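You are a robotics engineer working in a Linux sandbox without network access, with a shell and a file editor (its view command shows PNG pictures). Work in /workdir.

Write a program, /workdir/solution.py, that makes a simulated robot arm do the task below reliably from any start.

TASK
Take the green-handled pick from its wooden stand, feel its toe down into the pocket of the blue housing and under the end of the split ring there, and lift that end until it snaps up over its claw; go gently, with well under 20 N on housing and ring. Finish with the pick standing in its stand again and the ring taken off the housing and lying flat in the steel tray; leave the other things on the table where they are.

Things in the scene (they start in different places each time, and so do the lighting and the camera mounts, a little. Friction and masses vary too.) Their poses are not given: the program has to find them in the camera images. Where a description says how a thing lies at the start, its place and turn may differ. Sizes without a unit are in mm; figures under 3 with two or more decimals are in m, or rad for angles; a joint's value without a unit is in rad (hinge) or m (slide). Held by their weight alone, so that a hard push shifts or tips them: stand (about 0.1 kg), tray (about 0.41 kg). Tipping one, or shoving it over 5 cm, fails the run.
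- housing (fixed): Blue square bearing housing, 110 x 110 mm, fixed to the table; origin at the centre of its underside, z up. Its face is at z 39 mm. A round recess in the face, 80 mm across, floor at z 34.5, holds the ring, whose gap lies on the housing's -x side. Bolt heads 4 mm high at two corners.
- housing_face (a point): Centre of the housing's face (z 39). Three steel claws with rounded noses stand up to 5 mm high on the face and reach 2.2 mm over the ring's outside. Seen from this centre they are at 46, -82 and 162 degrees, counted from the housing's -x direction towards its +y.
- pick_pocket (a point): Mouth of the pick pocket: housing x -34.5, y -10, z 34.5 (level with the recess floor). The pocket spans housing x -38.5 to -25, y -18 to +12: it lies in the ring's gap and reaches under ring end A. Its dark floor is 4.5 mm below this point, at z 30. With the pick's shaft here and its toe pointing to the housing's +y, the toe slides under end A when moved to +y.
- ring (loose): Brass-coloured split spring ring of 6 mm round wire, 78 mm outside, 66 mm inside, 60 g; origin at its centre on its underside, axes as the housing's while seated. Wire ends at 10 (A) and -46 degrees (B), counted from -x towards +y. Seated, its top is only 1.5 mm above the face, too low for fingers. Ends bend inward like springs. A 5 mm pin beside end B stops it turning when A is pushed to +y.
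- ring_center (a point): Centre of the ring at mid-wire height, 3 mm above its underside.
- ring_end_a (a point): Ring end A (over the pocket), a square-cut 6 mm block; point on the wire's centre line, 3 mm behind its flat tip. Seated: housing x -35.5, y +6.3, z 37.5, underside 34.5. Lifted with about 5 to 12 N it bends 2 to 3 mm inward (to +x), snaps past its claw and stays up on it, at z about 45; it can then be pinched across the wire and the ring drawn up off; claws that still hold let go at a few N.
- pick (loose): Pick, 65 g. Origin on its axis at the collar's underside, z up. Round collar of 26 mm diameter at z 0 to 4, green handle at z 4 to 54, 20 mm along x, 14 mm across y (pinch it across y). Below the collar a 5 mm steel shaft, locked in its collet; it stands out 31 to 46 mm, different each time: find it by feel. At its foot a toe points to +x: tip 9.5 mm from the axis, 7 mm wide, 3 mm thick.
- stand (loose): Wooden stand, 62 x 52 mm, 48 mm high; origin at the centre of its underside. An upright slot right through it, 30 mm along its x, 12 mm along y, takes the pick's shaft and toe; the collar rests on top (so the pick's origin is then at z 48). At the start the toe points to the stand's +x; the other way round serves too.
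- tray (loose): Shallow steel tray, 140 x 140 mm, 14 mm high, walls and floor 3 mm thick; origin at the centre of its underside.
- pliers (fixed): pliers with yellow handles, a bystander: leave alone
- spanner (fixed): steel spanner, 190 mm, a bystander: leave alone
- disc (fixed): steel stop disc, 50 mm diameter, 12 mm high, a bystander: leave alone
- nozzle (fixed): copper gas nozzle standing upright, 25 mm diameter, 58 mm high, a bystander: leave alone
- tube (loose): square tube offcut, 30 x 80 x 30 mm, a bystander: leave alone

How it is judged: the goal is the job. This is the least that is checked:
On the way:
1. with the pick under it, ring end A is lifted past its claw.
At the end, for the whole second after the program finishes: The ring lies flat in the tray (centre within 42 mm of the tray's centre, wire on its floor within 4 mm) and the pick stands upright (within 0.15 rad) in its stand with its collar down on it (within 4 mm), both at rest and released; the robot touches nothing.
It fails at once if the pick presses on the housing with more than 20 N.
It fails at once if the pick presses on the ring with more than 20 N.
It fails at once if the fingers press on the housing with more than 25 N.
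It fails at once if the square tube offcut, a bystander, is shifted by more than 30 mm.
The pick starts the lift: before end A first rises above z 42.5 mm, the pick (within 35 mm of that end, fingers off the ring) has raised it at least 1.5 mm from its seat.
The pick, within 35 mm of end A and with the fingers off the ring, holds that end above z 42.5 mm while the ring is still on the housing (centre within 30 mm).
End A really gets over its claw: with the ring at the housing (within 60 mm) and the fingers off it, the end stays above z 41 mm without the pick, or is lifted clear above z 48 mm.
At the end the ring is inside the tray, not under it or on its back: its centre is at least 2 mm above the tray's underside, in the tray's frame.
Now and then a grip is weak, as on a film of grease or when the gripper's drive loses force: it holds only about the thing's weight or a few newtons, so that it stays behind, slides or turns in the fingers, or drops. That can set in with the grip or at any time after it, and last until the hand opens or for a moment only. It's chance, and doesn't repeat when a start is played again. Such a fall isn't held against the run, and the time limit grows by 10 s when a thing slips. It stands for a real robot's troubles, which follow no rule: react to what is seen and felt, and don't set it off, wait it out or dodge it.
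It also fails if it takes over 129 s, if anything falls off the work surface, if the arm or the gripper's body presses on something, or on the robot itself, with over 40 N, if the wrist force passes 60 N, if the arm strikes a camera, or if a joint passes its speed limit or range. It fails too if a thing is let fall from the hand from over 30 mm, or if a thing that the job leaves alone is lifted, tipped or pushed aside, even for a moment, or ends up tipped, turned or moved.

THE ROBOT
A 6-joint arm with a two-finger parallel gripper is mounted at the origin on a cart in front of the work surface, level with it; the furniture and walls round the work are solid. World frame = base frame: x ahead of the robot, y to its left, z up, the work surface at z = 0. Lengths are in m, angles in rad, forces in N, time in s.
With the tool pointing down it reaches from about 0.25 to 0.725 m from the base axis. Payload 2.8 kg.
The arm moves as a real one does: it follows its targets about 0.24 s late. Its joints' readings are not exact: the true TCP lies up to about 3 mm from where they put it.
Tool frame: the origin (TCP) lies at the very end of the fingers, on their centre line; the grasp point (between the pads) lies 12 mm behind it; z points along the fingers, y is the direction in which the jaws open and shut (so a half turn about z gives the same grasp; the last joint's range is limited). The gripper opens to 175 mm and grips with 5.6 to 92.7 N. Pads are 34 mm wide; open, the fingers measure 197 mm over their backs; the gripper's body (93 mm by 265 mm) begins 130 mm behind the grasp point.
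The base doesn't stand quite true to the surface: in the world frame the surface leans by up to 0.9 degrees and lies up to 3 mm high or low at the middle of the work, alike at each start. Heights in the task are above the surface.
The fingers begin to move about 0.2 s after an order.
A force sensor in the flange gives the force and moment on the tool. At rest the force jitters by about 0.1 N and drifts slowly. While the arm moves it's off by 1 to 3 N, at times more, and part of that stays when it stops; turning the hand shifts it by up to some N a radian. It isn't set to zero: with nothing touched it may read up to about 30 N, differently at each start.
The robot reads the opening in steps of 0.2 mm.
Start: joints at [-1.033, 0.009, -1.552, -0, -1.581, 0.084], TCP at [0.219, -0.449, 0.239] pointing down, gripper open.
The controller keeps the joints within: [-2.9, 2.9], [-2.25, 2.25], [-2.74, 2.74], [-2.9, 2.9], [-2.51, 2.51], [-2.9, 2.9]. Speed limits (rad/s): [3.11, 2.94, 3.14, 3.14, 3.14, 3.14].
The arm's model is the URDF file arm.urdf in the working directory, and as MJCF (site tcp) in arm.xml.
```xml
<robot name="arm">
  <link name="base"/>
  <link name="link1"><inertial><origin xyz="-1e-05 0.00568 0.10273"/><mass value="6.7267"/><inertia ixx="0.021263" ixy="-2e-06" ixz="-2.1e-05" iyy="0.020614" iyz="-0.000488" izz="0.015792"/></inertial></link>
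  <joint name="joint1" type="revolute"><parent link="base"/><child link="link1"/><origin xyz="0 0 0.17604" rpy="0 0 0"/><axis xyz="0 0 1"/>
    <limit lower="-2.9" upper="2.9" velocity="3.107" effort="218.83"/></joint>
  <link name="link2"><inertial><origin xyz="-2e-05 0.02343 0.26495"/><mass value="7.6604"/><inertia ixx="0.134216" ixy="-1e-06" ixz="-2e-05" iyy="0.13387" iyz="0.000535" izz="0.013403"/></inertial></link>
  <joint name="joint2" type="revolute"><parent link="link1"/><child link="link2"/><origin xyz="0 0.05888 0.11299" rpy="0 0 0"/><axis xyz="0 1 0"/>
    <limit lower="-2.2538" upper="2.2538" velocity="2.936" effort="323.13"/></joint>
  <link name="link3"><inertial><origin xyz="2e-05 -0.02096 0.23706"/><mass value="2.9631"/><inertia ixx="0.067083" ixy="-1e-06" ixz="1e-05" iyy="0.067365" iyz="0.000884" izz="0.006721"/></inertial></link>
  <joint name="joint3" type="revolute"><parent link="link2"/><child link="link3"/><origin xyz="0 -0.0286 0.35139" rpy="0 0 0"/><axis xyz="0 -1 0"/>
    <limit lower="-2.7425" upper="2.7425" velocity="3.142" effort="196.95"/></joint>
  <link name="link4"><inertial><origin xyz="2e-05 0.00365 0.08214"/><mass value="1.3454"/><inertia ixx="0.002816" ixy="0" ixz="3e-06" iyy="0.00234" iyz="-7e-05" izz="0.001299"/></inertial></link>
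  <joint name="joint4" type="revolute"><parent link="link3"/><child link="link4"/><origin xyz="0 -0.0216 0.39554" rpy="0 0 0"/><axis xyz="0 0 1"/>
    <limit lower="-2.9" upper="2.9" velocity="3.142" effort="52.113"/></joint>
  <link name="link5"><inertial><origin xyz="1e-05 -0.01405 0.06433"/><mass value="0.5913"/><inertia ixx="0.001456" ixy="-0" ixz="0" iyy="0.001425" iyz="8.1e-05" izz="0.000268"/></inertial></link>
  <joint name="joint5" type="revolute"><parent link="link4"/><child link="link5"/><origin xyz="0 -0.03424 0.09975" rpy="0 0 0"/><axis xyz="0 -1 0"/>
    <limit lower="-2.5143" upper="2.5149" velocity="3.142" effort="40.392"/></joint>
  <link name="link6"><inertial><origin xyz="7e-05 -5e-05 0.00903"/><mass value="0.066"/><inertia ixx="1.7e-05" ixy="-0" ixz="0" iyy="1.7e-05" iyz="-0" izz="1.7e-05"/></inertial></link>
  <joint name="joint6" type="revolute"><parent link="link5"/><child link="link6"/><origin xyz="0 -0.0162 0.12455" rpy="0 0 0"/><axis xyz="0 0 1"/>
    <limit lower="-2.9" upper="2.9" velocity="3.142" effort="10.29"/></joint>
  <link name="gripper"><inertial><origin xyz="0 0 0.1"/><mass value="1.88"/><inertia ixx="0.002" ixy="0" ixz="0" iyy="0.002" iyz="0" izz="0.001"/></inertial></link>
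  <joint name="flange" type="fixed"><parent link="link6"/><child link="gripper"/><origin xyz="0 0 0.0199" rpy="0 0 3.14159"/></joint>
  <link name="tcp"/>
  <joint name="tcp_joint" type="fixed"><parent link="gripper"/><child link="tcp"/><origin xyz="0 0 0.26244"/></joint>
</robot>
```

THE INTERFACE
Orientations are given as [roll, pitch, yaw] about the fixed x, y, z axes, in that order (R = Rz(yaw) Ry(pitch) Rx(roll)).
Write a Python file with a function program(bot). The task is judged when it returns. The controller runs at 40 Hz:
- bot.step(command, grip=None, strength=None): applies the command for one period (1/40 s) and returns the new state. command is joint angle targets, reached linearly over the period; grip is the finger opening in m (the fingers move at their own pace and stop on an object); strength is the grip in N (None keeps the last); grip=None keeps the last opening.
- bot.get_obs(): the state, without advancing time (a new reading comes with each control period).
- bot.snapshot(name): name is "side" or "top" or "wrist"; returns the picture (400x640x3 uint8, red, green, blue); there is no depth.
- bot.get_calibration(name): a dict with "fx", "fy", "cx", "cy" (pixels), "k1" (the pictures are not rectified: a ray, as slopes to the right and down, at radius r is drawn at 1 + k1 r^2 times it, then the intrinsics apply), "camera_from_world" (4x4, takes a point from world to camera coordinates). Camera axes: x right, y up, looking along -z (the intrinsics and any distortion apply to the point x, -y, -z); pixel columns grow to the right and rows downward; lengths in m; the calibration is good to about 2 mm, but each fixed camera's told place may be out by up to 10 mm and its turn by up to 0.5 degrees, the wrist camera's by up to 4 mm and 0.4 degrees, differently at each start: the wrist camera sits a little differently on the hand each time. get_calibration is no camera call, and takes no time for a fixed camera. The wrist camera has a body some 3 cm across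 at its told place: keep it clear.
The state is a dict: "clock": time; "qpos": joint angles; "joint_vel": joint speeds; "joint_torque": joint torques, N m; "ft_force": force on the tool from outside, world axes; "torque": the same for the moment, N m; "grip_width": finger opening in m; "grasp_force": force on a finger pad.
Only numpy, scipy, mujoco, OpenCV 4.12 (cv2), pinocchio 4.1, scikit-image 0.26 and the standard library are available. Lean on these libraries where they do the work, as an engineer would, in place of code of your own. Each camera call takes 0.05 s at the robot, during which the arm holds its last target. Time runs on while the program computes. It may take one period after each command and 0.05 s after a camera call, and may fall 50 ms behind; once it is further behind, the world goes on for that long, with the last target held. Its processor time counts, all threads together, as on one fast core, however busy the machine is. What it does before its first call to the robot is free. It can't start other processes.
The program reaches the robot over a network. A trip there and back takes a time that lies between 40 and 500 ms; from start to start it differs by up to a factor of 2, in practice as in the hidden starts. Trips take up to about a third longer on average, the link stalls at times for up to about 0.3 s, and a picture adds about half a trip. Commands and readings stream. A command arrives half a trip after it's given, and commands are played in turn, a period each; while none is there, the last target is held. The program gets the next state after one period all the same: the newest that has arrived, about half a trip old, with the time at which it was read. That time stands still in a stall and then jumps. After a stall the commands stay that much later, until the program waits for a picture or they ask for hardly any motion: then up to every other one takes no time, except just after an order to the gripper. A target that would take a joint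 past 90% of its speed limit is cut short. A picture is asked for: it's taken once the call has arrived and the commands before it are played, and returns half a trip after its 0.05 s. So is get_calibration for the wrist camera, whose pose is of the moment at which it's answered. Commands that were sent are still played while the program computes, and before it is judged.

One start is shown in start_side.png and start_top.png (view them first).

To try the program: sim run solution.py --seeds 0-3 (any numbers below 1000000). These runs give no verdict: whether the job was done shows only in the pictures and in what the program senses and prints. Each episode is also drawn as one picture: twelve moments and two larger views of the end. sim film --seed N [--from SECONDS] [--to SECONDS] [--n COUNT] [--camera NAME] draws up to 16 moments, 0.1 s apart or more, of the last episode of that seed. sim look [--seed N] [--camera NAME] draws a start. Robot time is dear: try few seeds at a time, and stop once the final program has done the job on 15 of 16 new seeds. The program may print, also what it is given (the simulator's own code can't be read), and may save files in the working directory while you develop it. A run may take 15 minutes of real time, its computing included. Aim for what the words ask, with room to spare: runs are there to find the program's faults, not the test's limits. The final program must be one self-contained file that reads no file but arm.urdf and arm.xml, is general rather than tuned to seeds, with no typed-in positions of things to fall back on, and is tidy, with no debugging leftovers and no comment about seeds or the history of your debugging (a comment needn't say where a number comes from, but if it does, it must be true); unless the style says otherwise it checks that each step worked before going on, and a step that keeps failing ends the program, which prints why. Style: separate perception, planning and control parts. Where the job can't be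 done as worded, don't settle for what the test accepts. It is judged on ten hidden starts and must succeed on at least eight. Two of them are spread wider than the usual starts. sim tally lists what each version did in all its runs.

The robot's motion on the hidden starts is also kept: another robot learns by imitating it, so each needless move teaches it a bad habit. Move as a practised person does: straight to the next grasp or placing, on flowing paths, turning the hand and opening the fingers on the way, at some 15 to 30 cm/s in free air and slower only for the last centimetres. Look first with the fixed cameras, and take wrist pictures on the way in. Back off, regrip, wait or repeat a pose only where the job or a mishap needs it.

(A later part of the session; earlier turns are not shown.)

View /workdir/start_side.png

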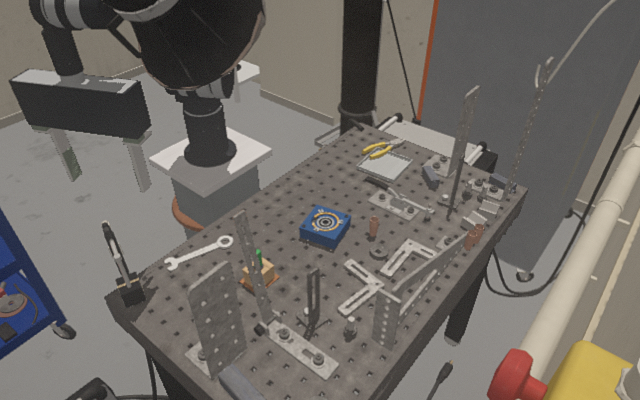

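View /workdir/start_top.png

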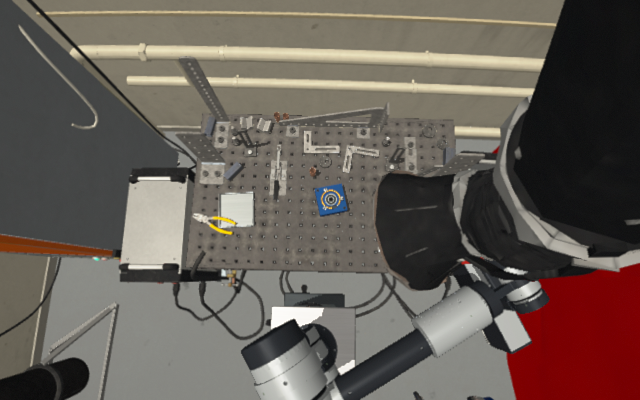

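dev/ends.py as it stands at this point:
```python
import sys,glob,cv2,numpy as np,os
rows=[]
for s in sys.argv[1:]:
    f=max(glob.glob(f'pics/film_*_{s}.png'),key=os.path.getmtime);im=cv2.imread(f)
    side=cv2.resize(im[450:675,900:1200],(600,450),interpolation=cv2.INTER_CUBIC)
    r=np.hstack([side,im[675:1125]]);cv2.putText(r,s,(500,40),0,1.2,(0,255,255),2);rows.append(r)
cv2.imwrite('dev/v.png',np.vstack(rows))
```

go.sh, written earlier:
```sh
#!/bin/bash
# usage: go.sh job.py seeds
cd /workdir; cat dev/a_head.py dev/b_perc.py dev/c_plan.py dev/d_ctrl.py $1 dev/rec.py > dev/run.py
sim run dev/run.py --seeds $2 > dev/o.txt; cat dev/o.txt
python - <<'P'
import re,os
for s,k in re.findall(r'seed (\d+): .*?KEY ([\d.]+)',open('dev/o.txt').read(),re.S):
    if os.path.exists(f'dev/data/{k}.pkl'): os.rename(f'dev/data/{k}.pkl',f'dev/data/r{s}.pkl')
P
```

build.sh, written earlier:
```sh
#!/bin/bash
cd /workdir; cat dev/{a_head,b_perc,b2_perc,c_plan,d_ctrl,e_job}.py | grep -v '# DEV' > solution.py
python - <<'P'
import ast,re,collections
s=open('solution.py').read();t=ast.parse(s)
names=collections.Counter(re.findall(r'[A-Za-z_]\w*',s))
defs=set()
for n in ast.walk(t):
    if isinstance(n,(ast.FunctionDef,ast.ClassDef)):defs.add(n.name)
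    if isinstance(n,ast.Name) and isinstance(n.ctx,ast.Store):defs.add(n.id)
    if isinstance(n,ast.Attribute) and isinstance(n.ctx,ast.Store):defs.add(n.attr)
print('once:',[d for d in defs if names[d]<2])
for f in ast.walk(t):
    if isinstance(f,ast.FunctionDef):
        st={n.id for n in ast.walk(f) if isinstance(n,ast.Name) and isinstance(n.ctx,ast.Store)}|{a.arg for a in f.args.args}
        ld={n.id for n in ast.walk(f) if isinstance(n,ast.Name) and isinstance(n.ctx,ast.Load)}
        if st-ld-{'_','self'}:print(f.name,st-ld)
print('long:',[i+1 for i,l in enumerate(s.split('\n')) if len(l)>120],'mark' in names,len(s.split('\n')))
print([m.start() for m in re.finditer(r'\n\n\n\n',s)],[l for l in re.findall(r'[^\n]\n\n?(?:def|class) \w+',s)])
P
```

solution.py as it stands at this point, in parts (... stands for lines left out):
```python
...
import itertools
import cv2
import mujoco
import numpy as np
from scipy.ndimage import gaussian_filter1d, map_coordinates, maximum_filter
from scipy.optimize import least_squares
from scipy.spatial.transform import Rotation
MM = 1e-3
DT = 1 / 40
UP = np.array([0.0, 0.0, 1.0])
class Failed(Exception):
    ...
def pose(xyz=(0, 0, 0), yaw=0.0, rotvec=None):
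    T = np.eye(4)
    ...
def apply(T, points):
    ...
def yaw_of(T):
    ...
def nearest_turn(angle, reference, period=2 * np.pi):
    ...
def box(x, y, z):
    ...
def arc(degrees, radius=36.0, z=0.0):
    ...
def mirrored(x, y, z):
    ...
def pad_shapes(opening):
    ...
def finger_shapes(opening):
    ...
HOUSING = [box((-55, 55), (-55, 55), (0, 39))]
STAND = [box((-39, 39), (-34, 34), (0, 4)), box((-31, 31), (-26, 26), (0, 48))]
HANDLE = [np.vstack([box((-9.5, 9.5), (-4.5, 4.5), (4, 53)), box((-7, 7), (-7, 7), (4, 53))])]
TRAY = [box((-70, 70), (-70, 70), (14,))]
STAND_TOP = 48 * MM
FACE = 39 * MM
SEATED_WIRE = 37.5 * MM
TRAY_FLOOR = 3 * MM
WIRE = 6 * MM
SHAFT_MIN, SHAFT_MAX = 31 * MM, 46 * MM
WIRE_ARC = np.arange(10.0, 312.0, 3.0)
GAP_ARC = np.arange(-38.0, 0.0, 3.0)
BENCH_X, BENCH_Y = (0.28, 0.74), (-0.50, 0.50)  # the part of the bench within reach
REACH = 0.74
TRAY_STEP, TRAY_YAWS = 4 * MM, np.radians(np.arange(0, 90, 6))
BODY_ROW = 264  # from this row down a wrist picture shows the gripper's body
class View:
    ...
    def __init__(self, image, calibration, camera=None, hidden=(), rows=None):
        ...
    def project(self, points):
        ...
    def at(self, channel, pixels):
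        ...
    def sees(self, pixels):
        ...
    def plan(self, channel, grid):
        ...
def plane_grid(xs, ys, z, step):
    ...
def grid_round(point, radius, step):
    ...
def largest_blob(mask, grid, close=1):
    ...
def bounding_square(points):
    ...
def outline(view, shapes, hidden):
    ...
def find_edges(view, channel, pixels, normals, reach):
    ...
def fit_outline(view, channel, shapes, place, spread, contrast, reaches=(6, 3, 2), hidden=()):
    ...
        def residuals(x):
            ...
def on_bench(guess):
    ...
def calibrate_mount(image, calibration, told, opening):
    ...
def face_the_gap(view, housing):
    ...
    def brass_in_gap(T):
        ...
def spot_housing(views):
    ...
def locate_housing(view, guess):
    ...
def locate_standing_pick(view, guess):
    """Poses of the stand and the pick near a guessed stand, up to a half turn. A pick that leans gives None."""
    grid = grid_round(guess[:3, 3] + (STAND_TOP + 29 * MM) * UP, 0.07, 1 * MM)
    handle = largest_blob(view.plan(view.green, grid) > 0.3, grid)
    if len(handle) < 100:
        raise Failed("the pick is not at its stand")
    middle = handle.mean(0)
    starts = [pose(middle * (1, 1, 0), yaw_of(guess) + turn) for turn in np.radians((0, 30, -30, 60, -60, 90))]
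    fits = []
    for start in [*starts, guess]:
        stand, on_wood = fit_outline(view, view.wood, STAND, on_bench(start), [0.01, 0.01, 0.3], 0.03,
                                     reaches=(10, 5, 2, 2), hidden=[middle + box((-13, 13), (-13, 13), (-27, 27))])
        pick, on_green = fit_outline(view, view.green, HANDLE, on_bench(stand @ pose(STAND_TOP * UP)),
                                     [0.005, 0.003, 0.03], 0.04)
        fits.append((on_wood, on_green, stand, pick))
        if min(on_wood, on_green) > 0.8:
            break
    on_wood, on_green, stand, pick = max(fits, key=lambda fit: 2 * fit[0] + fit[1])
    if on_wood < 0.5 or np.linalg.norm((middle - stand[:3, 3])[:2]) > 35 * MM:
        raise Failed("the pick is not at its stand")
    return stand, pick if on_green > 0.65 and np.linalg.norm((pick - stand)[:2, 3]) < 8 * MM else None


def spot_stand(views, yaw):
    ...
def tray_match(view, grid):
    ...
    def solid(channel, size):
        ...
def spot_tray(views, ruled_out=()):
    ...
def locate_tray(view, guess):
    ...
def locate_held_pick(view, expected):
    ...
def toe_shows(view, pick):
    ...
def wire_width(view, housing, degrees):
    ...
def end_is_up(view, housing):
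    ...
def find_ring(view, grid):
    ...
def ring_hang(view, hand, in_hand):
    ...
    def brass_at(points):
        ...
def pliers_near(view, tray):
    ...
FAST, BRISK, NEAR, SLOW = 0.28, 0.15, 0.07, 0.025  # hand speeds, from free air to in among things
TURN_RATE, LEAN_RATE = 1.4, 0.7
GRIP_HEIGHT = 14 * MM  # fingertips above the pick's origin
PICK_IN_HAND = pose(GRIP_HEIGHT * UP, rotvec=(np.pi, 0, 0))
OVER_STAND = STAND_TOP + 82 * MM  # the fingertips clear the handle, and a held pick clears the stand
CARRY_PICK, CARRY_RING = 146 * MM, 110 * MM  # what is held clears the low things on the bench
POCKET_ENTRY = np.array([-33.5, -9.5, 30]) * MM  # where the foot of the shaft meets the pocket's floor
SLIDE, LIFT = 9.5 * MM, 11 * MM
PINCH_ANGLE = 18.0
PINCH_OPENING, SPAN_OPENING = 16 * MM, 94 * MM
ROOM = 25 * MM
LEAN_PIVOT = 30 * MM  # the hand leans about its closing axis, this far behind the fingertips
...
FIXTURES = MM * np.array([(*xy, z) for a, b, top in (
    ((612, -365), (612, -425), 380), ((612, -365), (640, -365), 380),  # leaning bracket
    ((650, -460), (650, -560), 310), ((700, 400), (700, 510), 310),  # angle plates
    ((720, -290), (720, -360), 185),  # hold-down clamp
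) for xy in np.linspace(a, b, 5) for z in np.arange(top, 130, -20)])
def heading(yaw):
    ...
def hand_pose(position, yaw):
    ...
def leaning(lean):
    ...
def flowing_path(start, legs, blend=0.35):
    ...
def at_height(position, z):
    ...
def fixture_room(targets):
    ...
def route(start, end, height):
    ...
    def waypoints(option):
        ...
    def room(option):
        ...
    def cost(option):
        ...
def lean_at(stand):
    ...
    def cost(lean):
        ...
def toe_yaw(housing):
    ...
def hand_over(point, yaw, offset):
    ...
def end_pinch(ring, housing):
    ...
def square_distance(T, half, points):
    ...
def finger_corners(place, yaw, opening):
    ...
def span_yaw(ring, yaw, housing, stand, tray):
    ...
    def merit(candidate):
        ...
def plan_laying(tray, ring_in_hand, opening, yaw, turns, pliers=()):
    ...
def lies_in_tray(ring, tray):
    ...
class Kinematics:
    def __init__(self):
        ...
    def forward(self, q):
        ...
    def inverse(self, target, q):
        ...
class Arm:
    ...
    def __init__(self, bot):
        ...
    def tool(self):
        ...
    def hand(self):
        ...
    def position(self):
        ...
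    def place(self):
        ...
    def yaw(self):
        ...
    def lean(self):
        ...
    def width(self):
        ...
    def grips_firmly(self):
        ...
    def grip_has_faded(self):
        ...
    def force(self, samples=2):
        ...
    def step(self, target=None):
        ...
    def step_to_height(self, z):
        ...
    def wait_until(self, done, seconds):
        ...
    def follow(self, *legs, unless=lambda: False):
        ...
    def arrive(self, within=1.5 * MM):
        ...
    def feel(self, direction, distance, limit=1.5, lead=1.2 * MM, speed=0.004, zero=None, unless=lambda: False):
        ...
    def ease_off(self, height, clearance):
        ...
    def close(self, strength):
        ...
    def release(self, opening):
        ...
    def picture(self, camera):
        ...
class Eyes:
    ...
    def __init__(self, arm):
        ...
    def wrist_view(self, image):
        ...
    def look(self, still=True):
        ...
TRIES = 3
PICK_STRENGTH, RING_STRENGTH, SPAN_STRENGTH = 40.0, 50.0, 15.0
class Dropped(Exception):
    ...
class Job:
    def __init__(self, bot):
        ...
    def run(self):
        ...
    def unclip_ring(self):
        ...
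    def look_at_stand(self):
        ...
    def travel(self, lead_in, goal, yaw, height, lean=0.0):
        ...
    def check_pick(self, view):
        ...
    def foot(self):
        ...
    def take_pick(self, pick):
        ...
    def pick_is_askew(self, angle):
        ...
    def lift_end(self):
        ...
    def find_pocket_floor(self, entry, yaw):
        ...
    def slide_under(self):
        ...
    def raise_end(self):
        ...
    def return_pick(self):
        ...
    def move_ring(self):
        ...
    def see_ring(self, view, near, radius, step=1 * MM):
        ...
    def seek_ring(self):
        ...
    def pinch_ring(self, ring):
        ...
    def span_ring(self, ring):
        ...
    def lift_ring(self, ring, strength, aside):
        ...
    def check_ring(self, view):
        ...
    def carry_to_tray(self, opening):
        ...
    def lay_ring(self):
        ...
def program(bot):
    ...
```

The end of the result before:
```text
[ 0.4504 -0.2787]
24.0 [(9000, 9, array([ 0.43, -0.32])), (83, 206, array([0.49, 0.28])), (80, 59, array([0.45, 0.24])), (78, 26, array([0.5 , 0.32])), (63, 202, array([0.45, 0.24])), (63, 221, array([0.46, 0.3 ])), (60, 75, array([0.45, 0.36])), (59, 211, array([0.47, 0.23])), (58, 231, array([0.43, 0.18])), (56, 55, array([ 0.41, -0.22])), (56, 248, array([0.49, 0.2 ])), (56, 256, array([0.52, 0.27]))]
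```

```bash
cd /workdir; sed -i 's/(STAND_TOP + 29 \* MM) \* UP, 0.07, 1 \* MM)/(STAND_TOP + 29 * MM) * UP, 0.1, 1 * MM)/' dev/b_perc.py; dev/build.sh; sim run solution.py --seeds 104-107 | grep -v drawn; python dev/ends.py 104 105 106 107
```

View /workdir/dev/v.png

```text
once: ['program']
long: [] False 1136
[] ['s\n\ndef pose', 'l\n\nclass Kinematics']
seed 104: ran (62.3 s, 0.72 s of it while the program computed)
  peaks (forces smoothed over 0.04 s; joint_speed as a share of its limit): {'wrist_N': 10.24, 'joint_speed': 0.35}
  printed:
    done: the ring lies in the tray and the pick is in its stand
seed 105: ran (63.35 s, 1.32 s of it while the program computed)
  peaks (forces smoothed over 0.04 s; joint_speed as a share of its limit): {'wrist_N': 9.7, 'joint_speed': 0.39}
  printed:
    done: the ring lies in the tray and the pick is in its stand
seed 106: ran (62.01 s, 0.43 s of it while the program computed)
  peaks (forces smoothed over 0.04 s; joint_speed as a share of its limit): {'wrist_N': 10.34, 'joint_speed': 0.46}
  printed:
    done: the ring lies in the tray and the pick is in its stand
seed 107: ran (59.04 s, 0.29 s of it while the program computed)
  peaks (forces smoothed over 0.04 s; joint_speed as a share of its limit): {'wrist_N': 9.27, 'joint_speed': 0.28}
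  printed:
    done: the ring lies in the tray and the pick is in its stand
4 run
```

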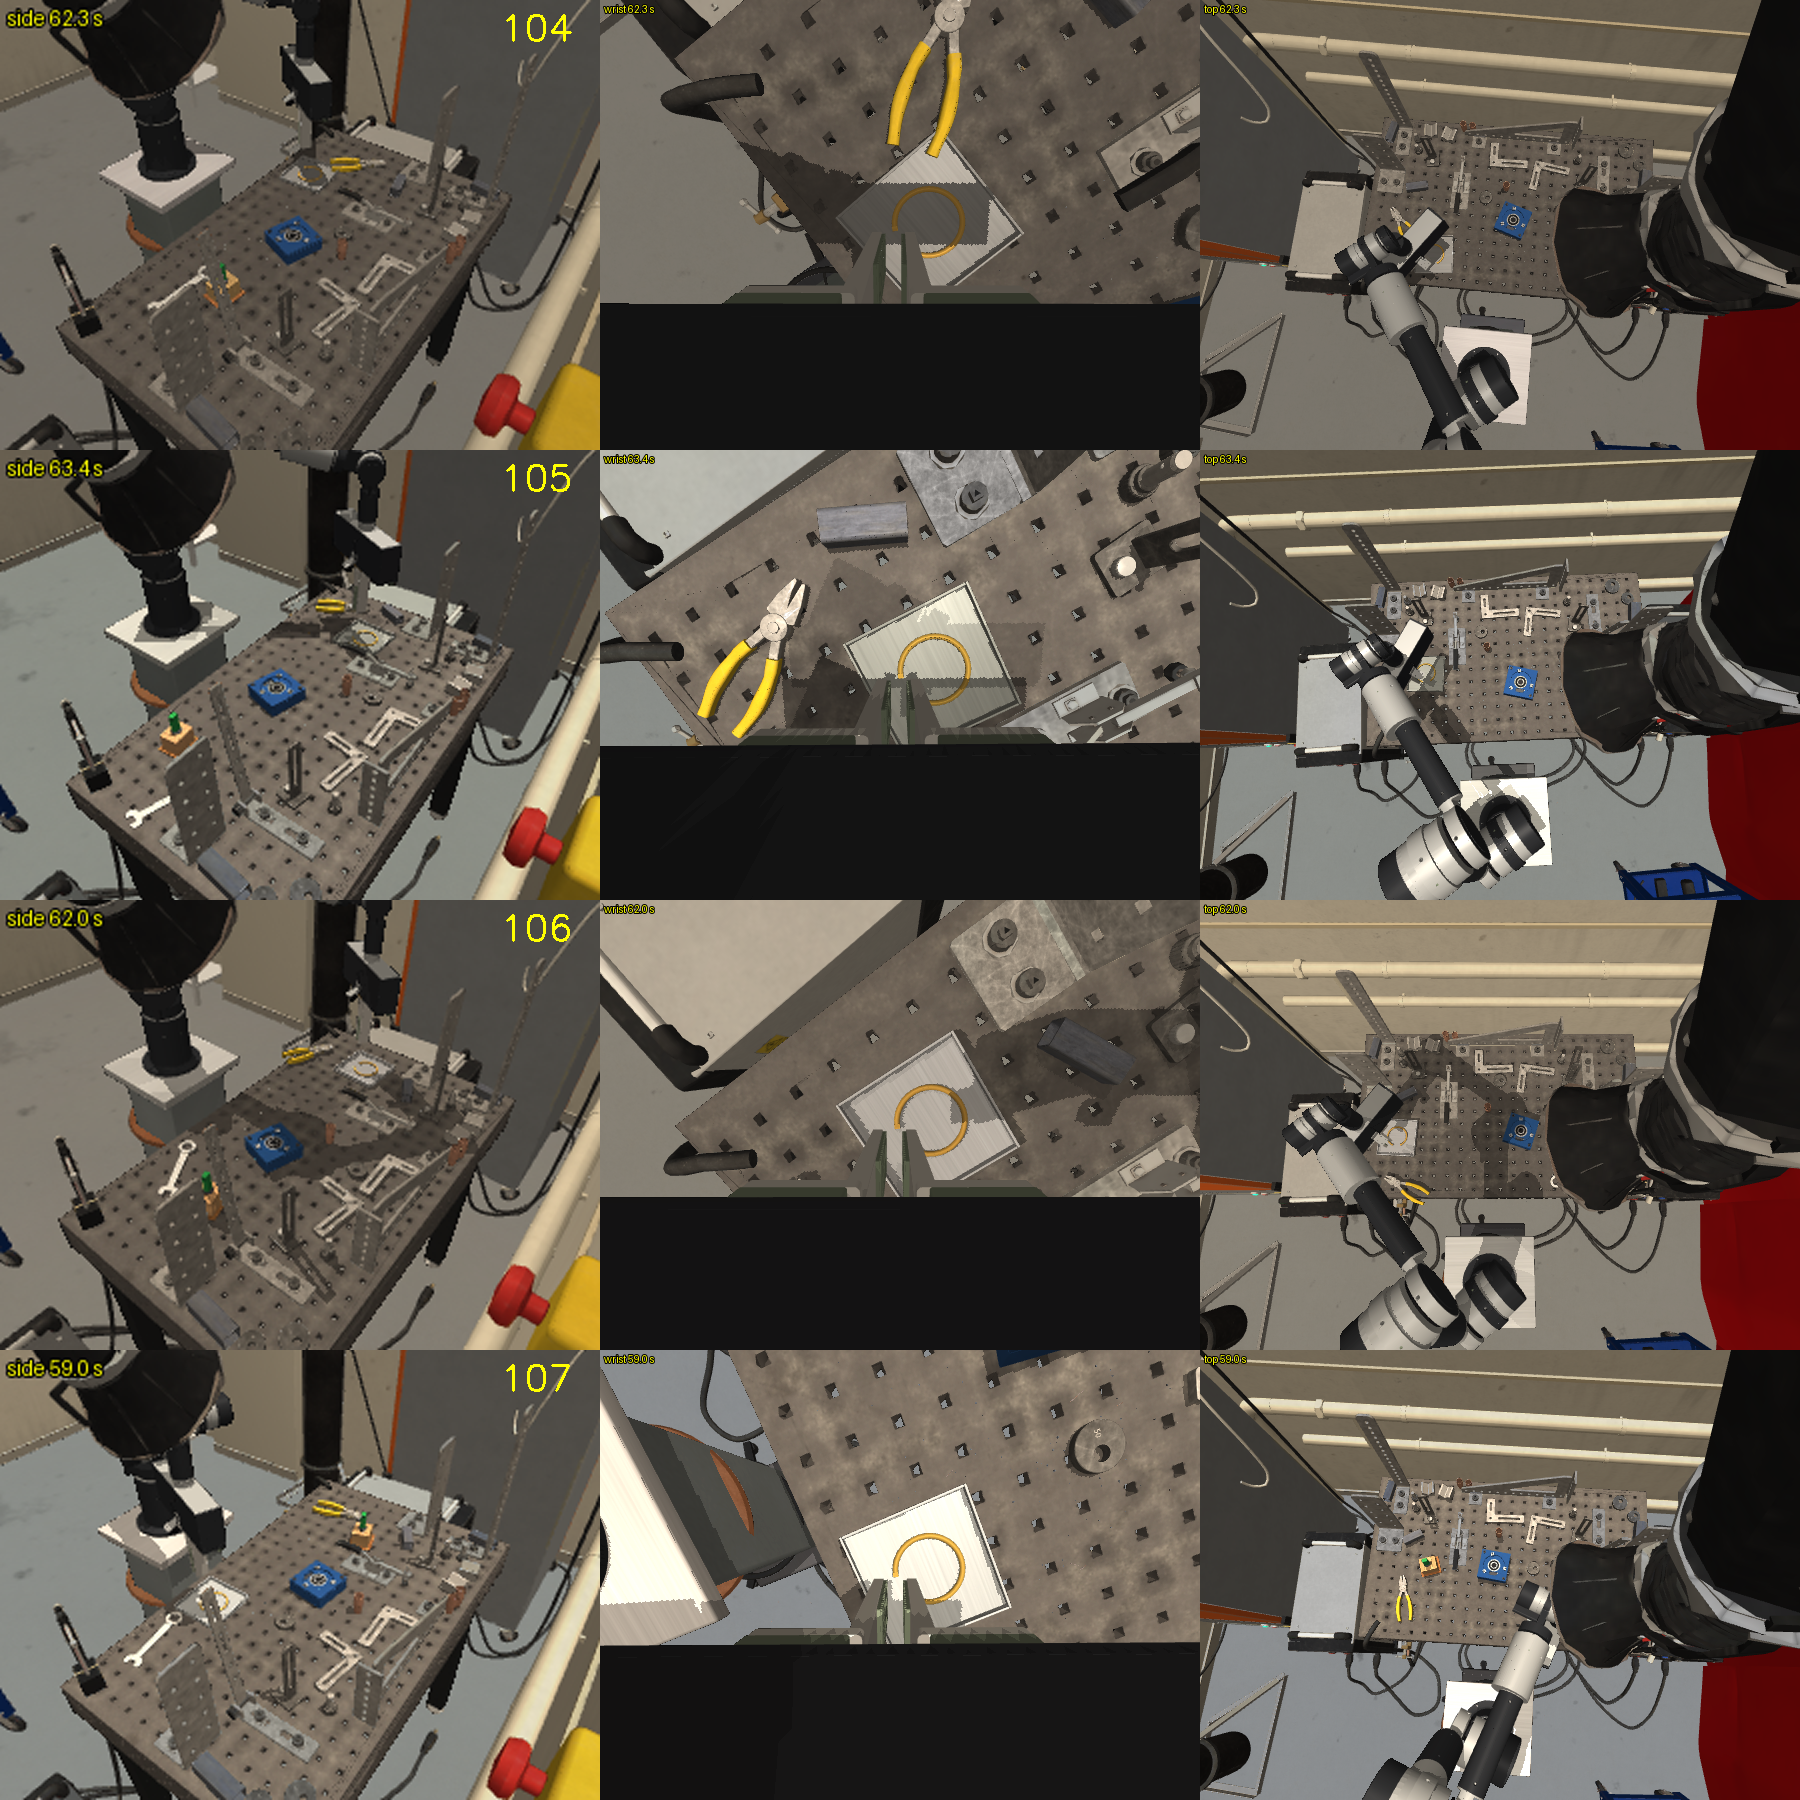

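```bash
cd /workdir; sim run solution.py --seeds 108-111 | grep -v drawn; python dev/ends.py 108 109 110 111
```

View /workdir/dev/v.png

```text
seed 108: ran (63.37 s, 1.02 s of it while the program computed)
  peaks (forces smoothed over 0.04 s; joint_speed as a share of its limit): {'wrist_N': 10.38, 'joint_speed': 0.24}
  printed:
    done: the ring lies in the tray and the pick is in its stand
seed 109: ran (63.39 s, 0.58 s of it while the program computed)
  peaks (forces smoothed over 0.04 s; joint_speed as a share of its limit): {'wrist_N': 10.42, 'joint_speed': 0.35}
  printed:
    done: the ring lies in the tray and the pick is in its stand
seed 110: ran (64.28 s, 1.07 s of it while the program computed)
  peaks (forces smoothed over 0.04 s; joint_speed as a share of its limit): {'wrist_N': 10.13, 'joint_speed': 0.38}
  printed:
    done: the ring lies in the tray and the pick is in its stand
seed 111: ran (57.75 s, 0.71 s of it while the program computed)
  peaks (forces smoothed over 0.04 s; joint_speed as a share of its limit): {'wrist_N': 10.61, 'joint_speed': 0.38}
  printed:
    done: the ring lies in the tray and the pick is in its stand
4 run
```

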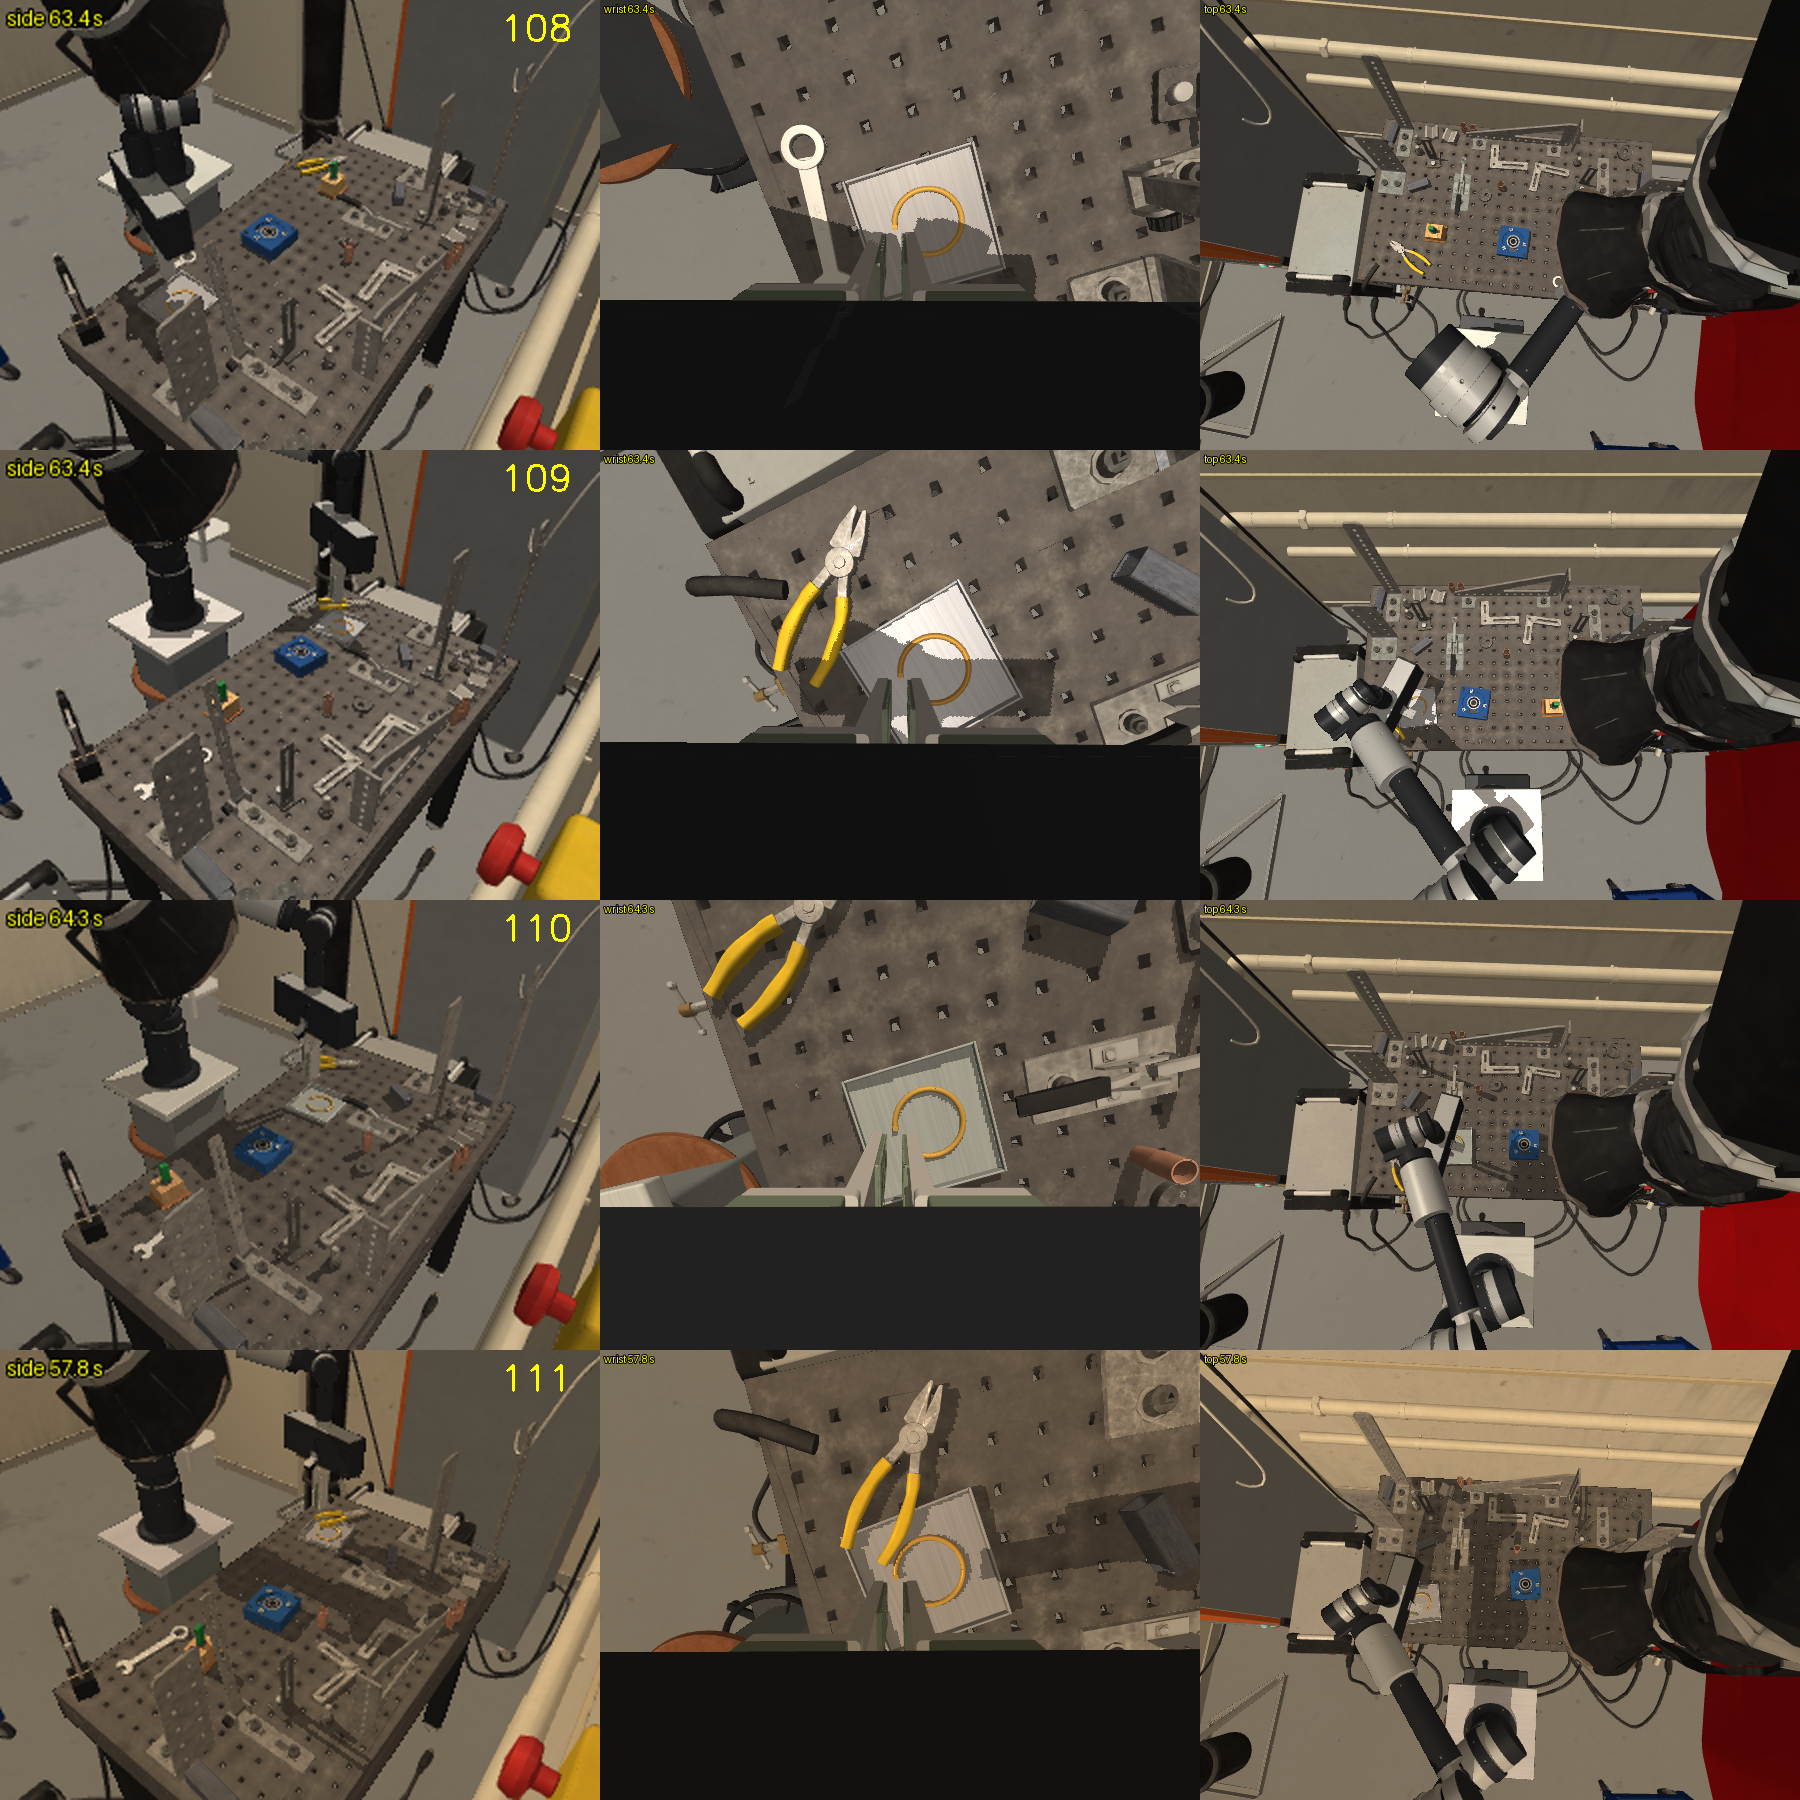

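```bash
cd /workdir; sim run solution.py --seeds 113-116 | grep -v drawn; python dev/ends.py 113 114 115 116
```

View /workdir/dev/v.png

```text
seed 113: ran (59.72 s, 0.33 s of it while the program computed)
  peaks (forces smoothed over 0.04 s; joint_speed as a share of its limit): {'wrist_N': 10.05, 'joint_speed': 0.35}
  printed:
    done: the ring lies in the tray and the pick is in its stand
seed 114: ran (14.27 s, 0.71 s of it while the program computed)
  peaks (forces smoothed over 0.04 s; joint_speed as a share of its limit): {'wrist_N': 1.99, 'joint_speed': 0.35}
  printed:
    stopped: the wrist camera does not find the housing
seed 115: ran (57.86 s, 0.41 s of it while the program computed)
  peaks (forces smoothed over 0.04 s; joint_speed as a share of its limit): {'wrist_N': 14.07, 'joint_speed': 0.35}
  printed:
    done: the ring lies in the tray and the pick is in its stand
seed 116: stopped at 7.82 s: the arm or the gripper's body pressed on something with over 40 N (gripper body/arm wrist3 on tilt_angle_c0) (7.82 s, 1.44 s of it while the program computed)
  peaks (forces smoothed over 0.04 s; joint_speed as a share of its limit): {'wrist_N': 40.61, 'joint_speed': 0.43}
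4 run
```

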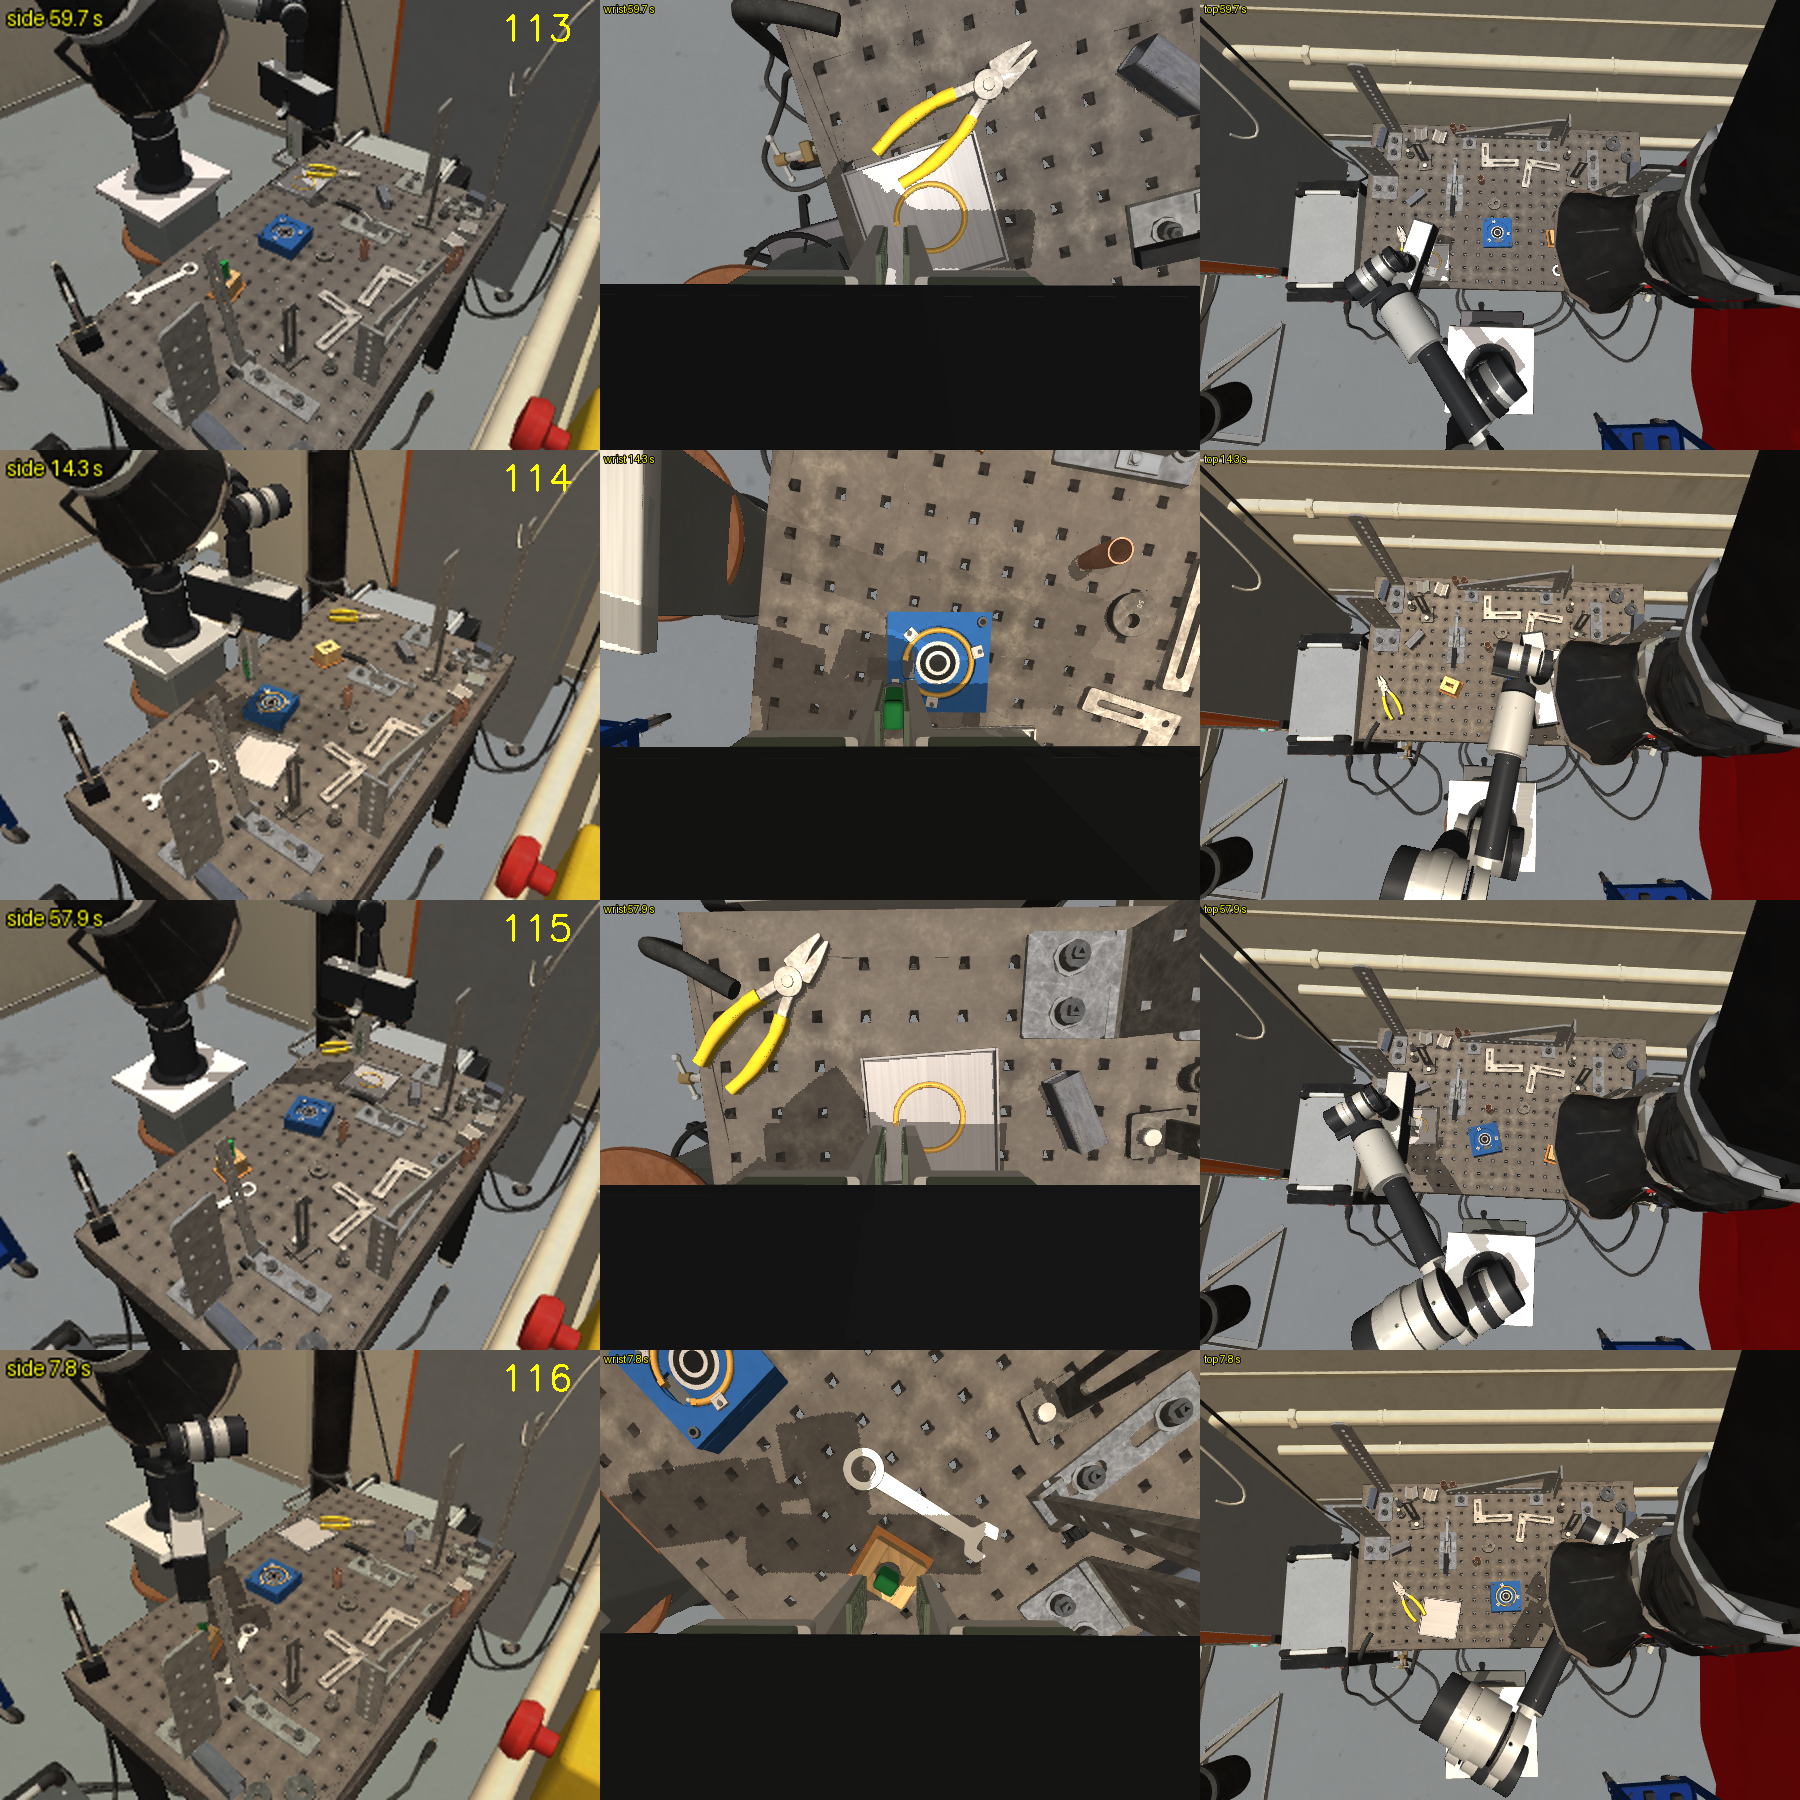

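```bash
cd /workdir; dev/go.sh dev/e_job.py 114,116
```

```text
seed 114: ran (14.02 s, 0.42 s of it while the program computed)
  peaks (forces smoothed over 0.04 s; joint_speed as a share of its limit): {'wrist_N': 1.98, 'joint_speed': 0.36}
  printed:
    KEY 1.5750
    [1.7] tray score 1.22
    [1.7] route (0, 0, (0.25, 0.75)) 0.16938137945625228
    [5.9] standing [(0.67, 0.86), (0.87, 0.32), (1.0, 0.86)]
    [5.9] stand [0.494  0.1717 0.    ] 1.2037304913878868 [-0.0016 -0.0021  0.048 ]
    [9.8] held support 1.0
    [9.8] held [ 0.0984  0.     10.6681] -0.2
    [9.8] toe 0.019001242
    [9.8] route (0, 0, (0.25, 0.75)) 0.1733004351837512
    [12.5] held support 1.0
    [12.5] held [ 0.3315  0.     11.5195] -0.6
    stopped: the wrist camera does not find the housing
seed 116: stopped at 7.25 s: the arm or the gripper's body pressed on something with over 40 N (gripper body/arm wrist3 on tilt_angle_c0) (7.25 s, 0.75 s of it while the program computed)
  peaks (forces smoothed over 0.04 s; joint_speed as a share of its limit): {'wrist_N': 40.63, 'joint_speed': 0.43}
  printed:
    KEY 1.5905
    [2.4] tray score 1.0
    [2.7] standing [(0.75, 0.82), (0.75, 0.82), (0.21, 0.76), (0.25, 0.82), (0.81, 0.71), (0.81, 0.71), (0.75, 0.82)]
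    [2.7] route (0, 0, (0.25, 0.75)) 0.033976764707485986
    [6.1] standing [(0.53, 0.44), (0.21, 0.48), (0.17, 0.4), (0.75, 0.8), (0.73, 0.8), (0.88, 0.8), (0.53, 0.44)]
    [6.1] stand [ 0.4894 -0.3336  0.    ] 1.9005933393823757 [0.0006 0.0013 0.048 ]
seed 114 drawn, picture: /workdir/pics/film_87_114.png
seed 116 drawn, picture: /workdir/pics/film_87_116.png
2 run
```

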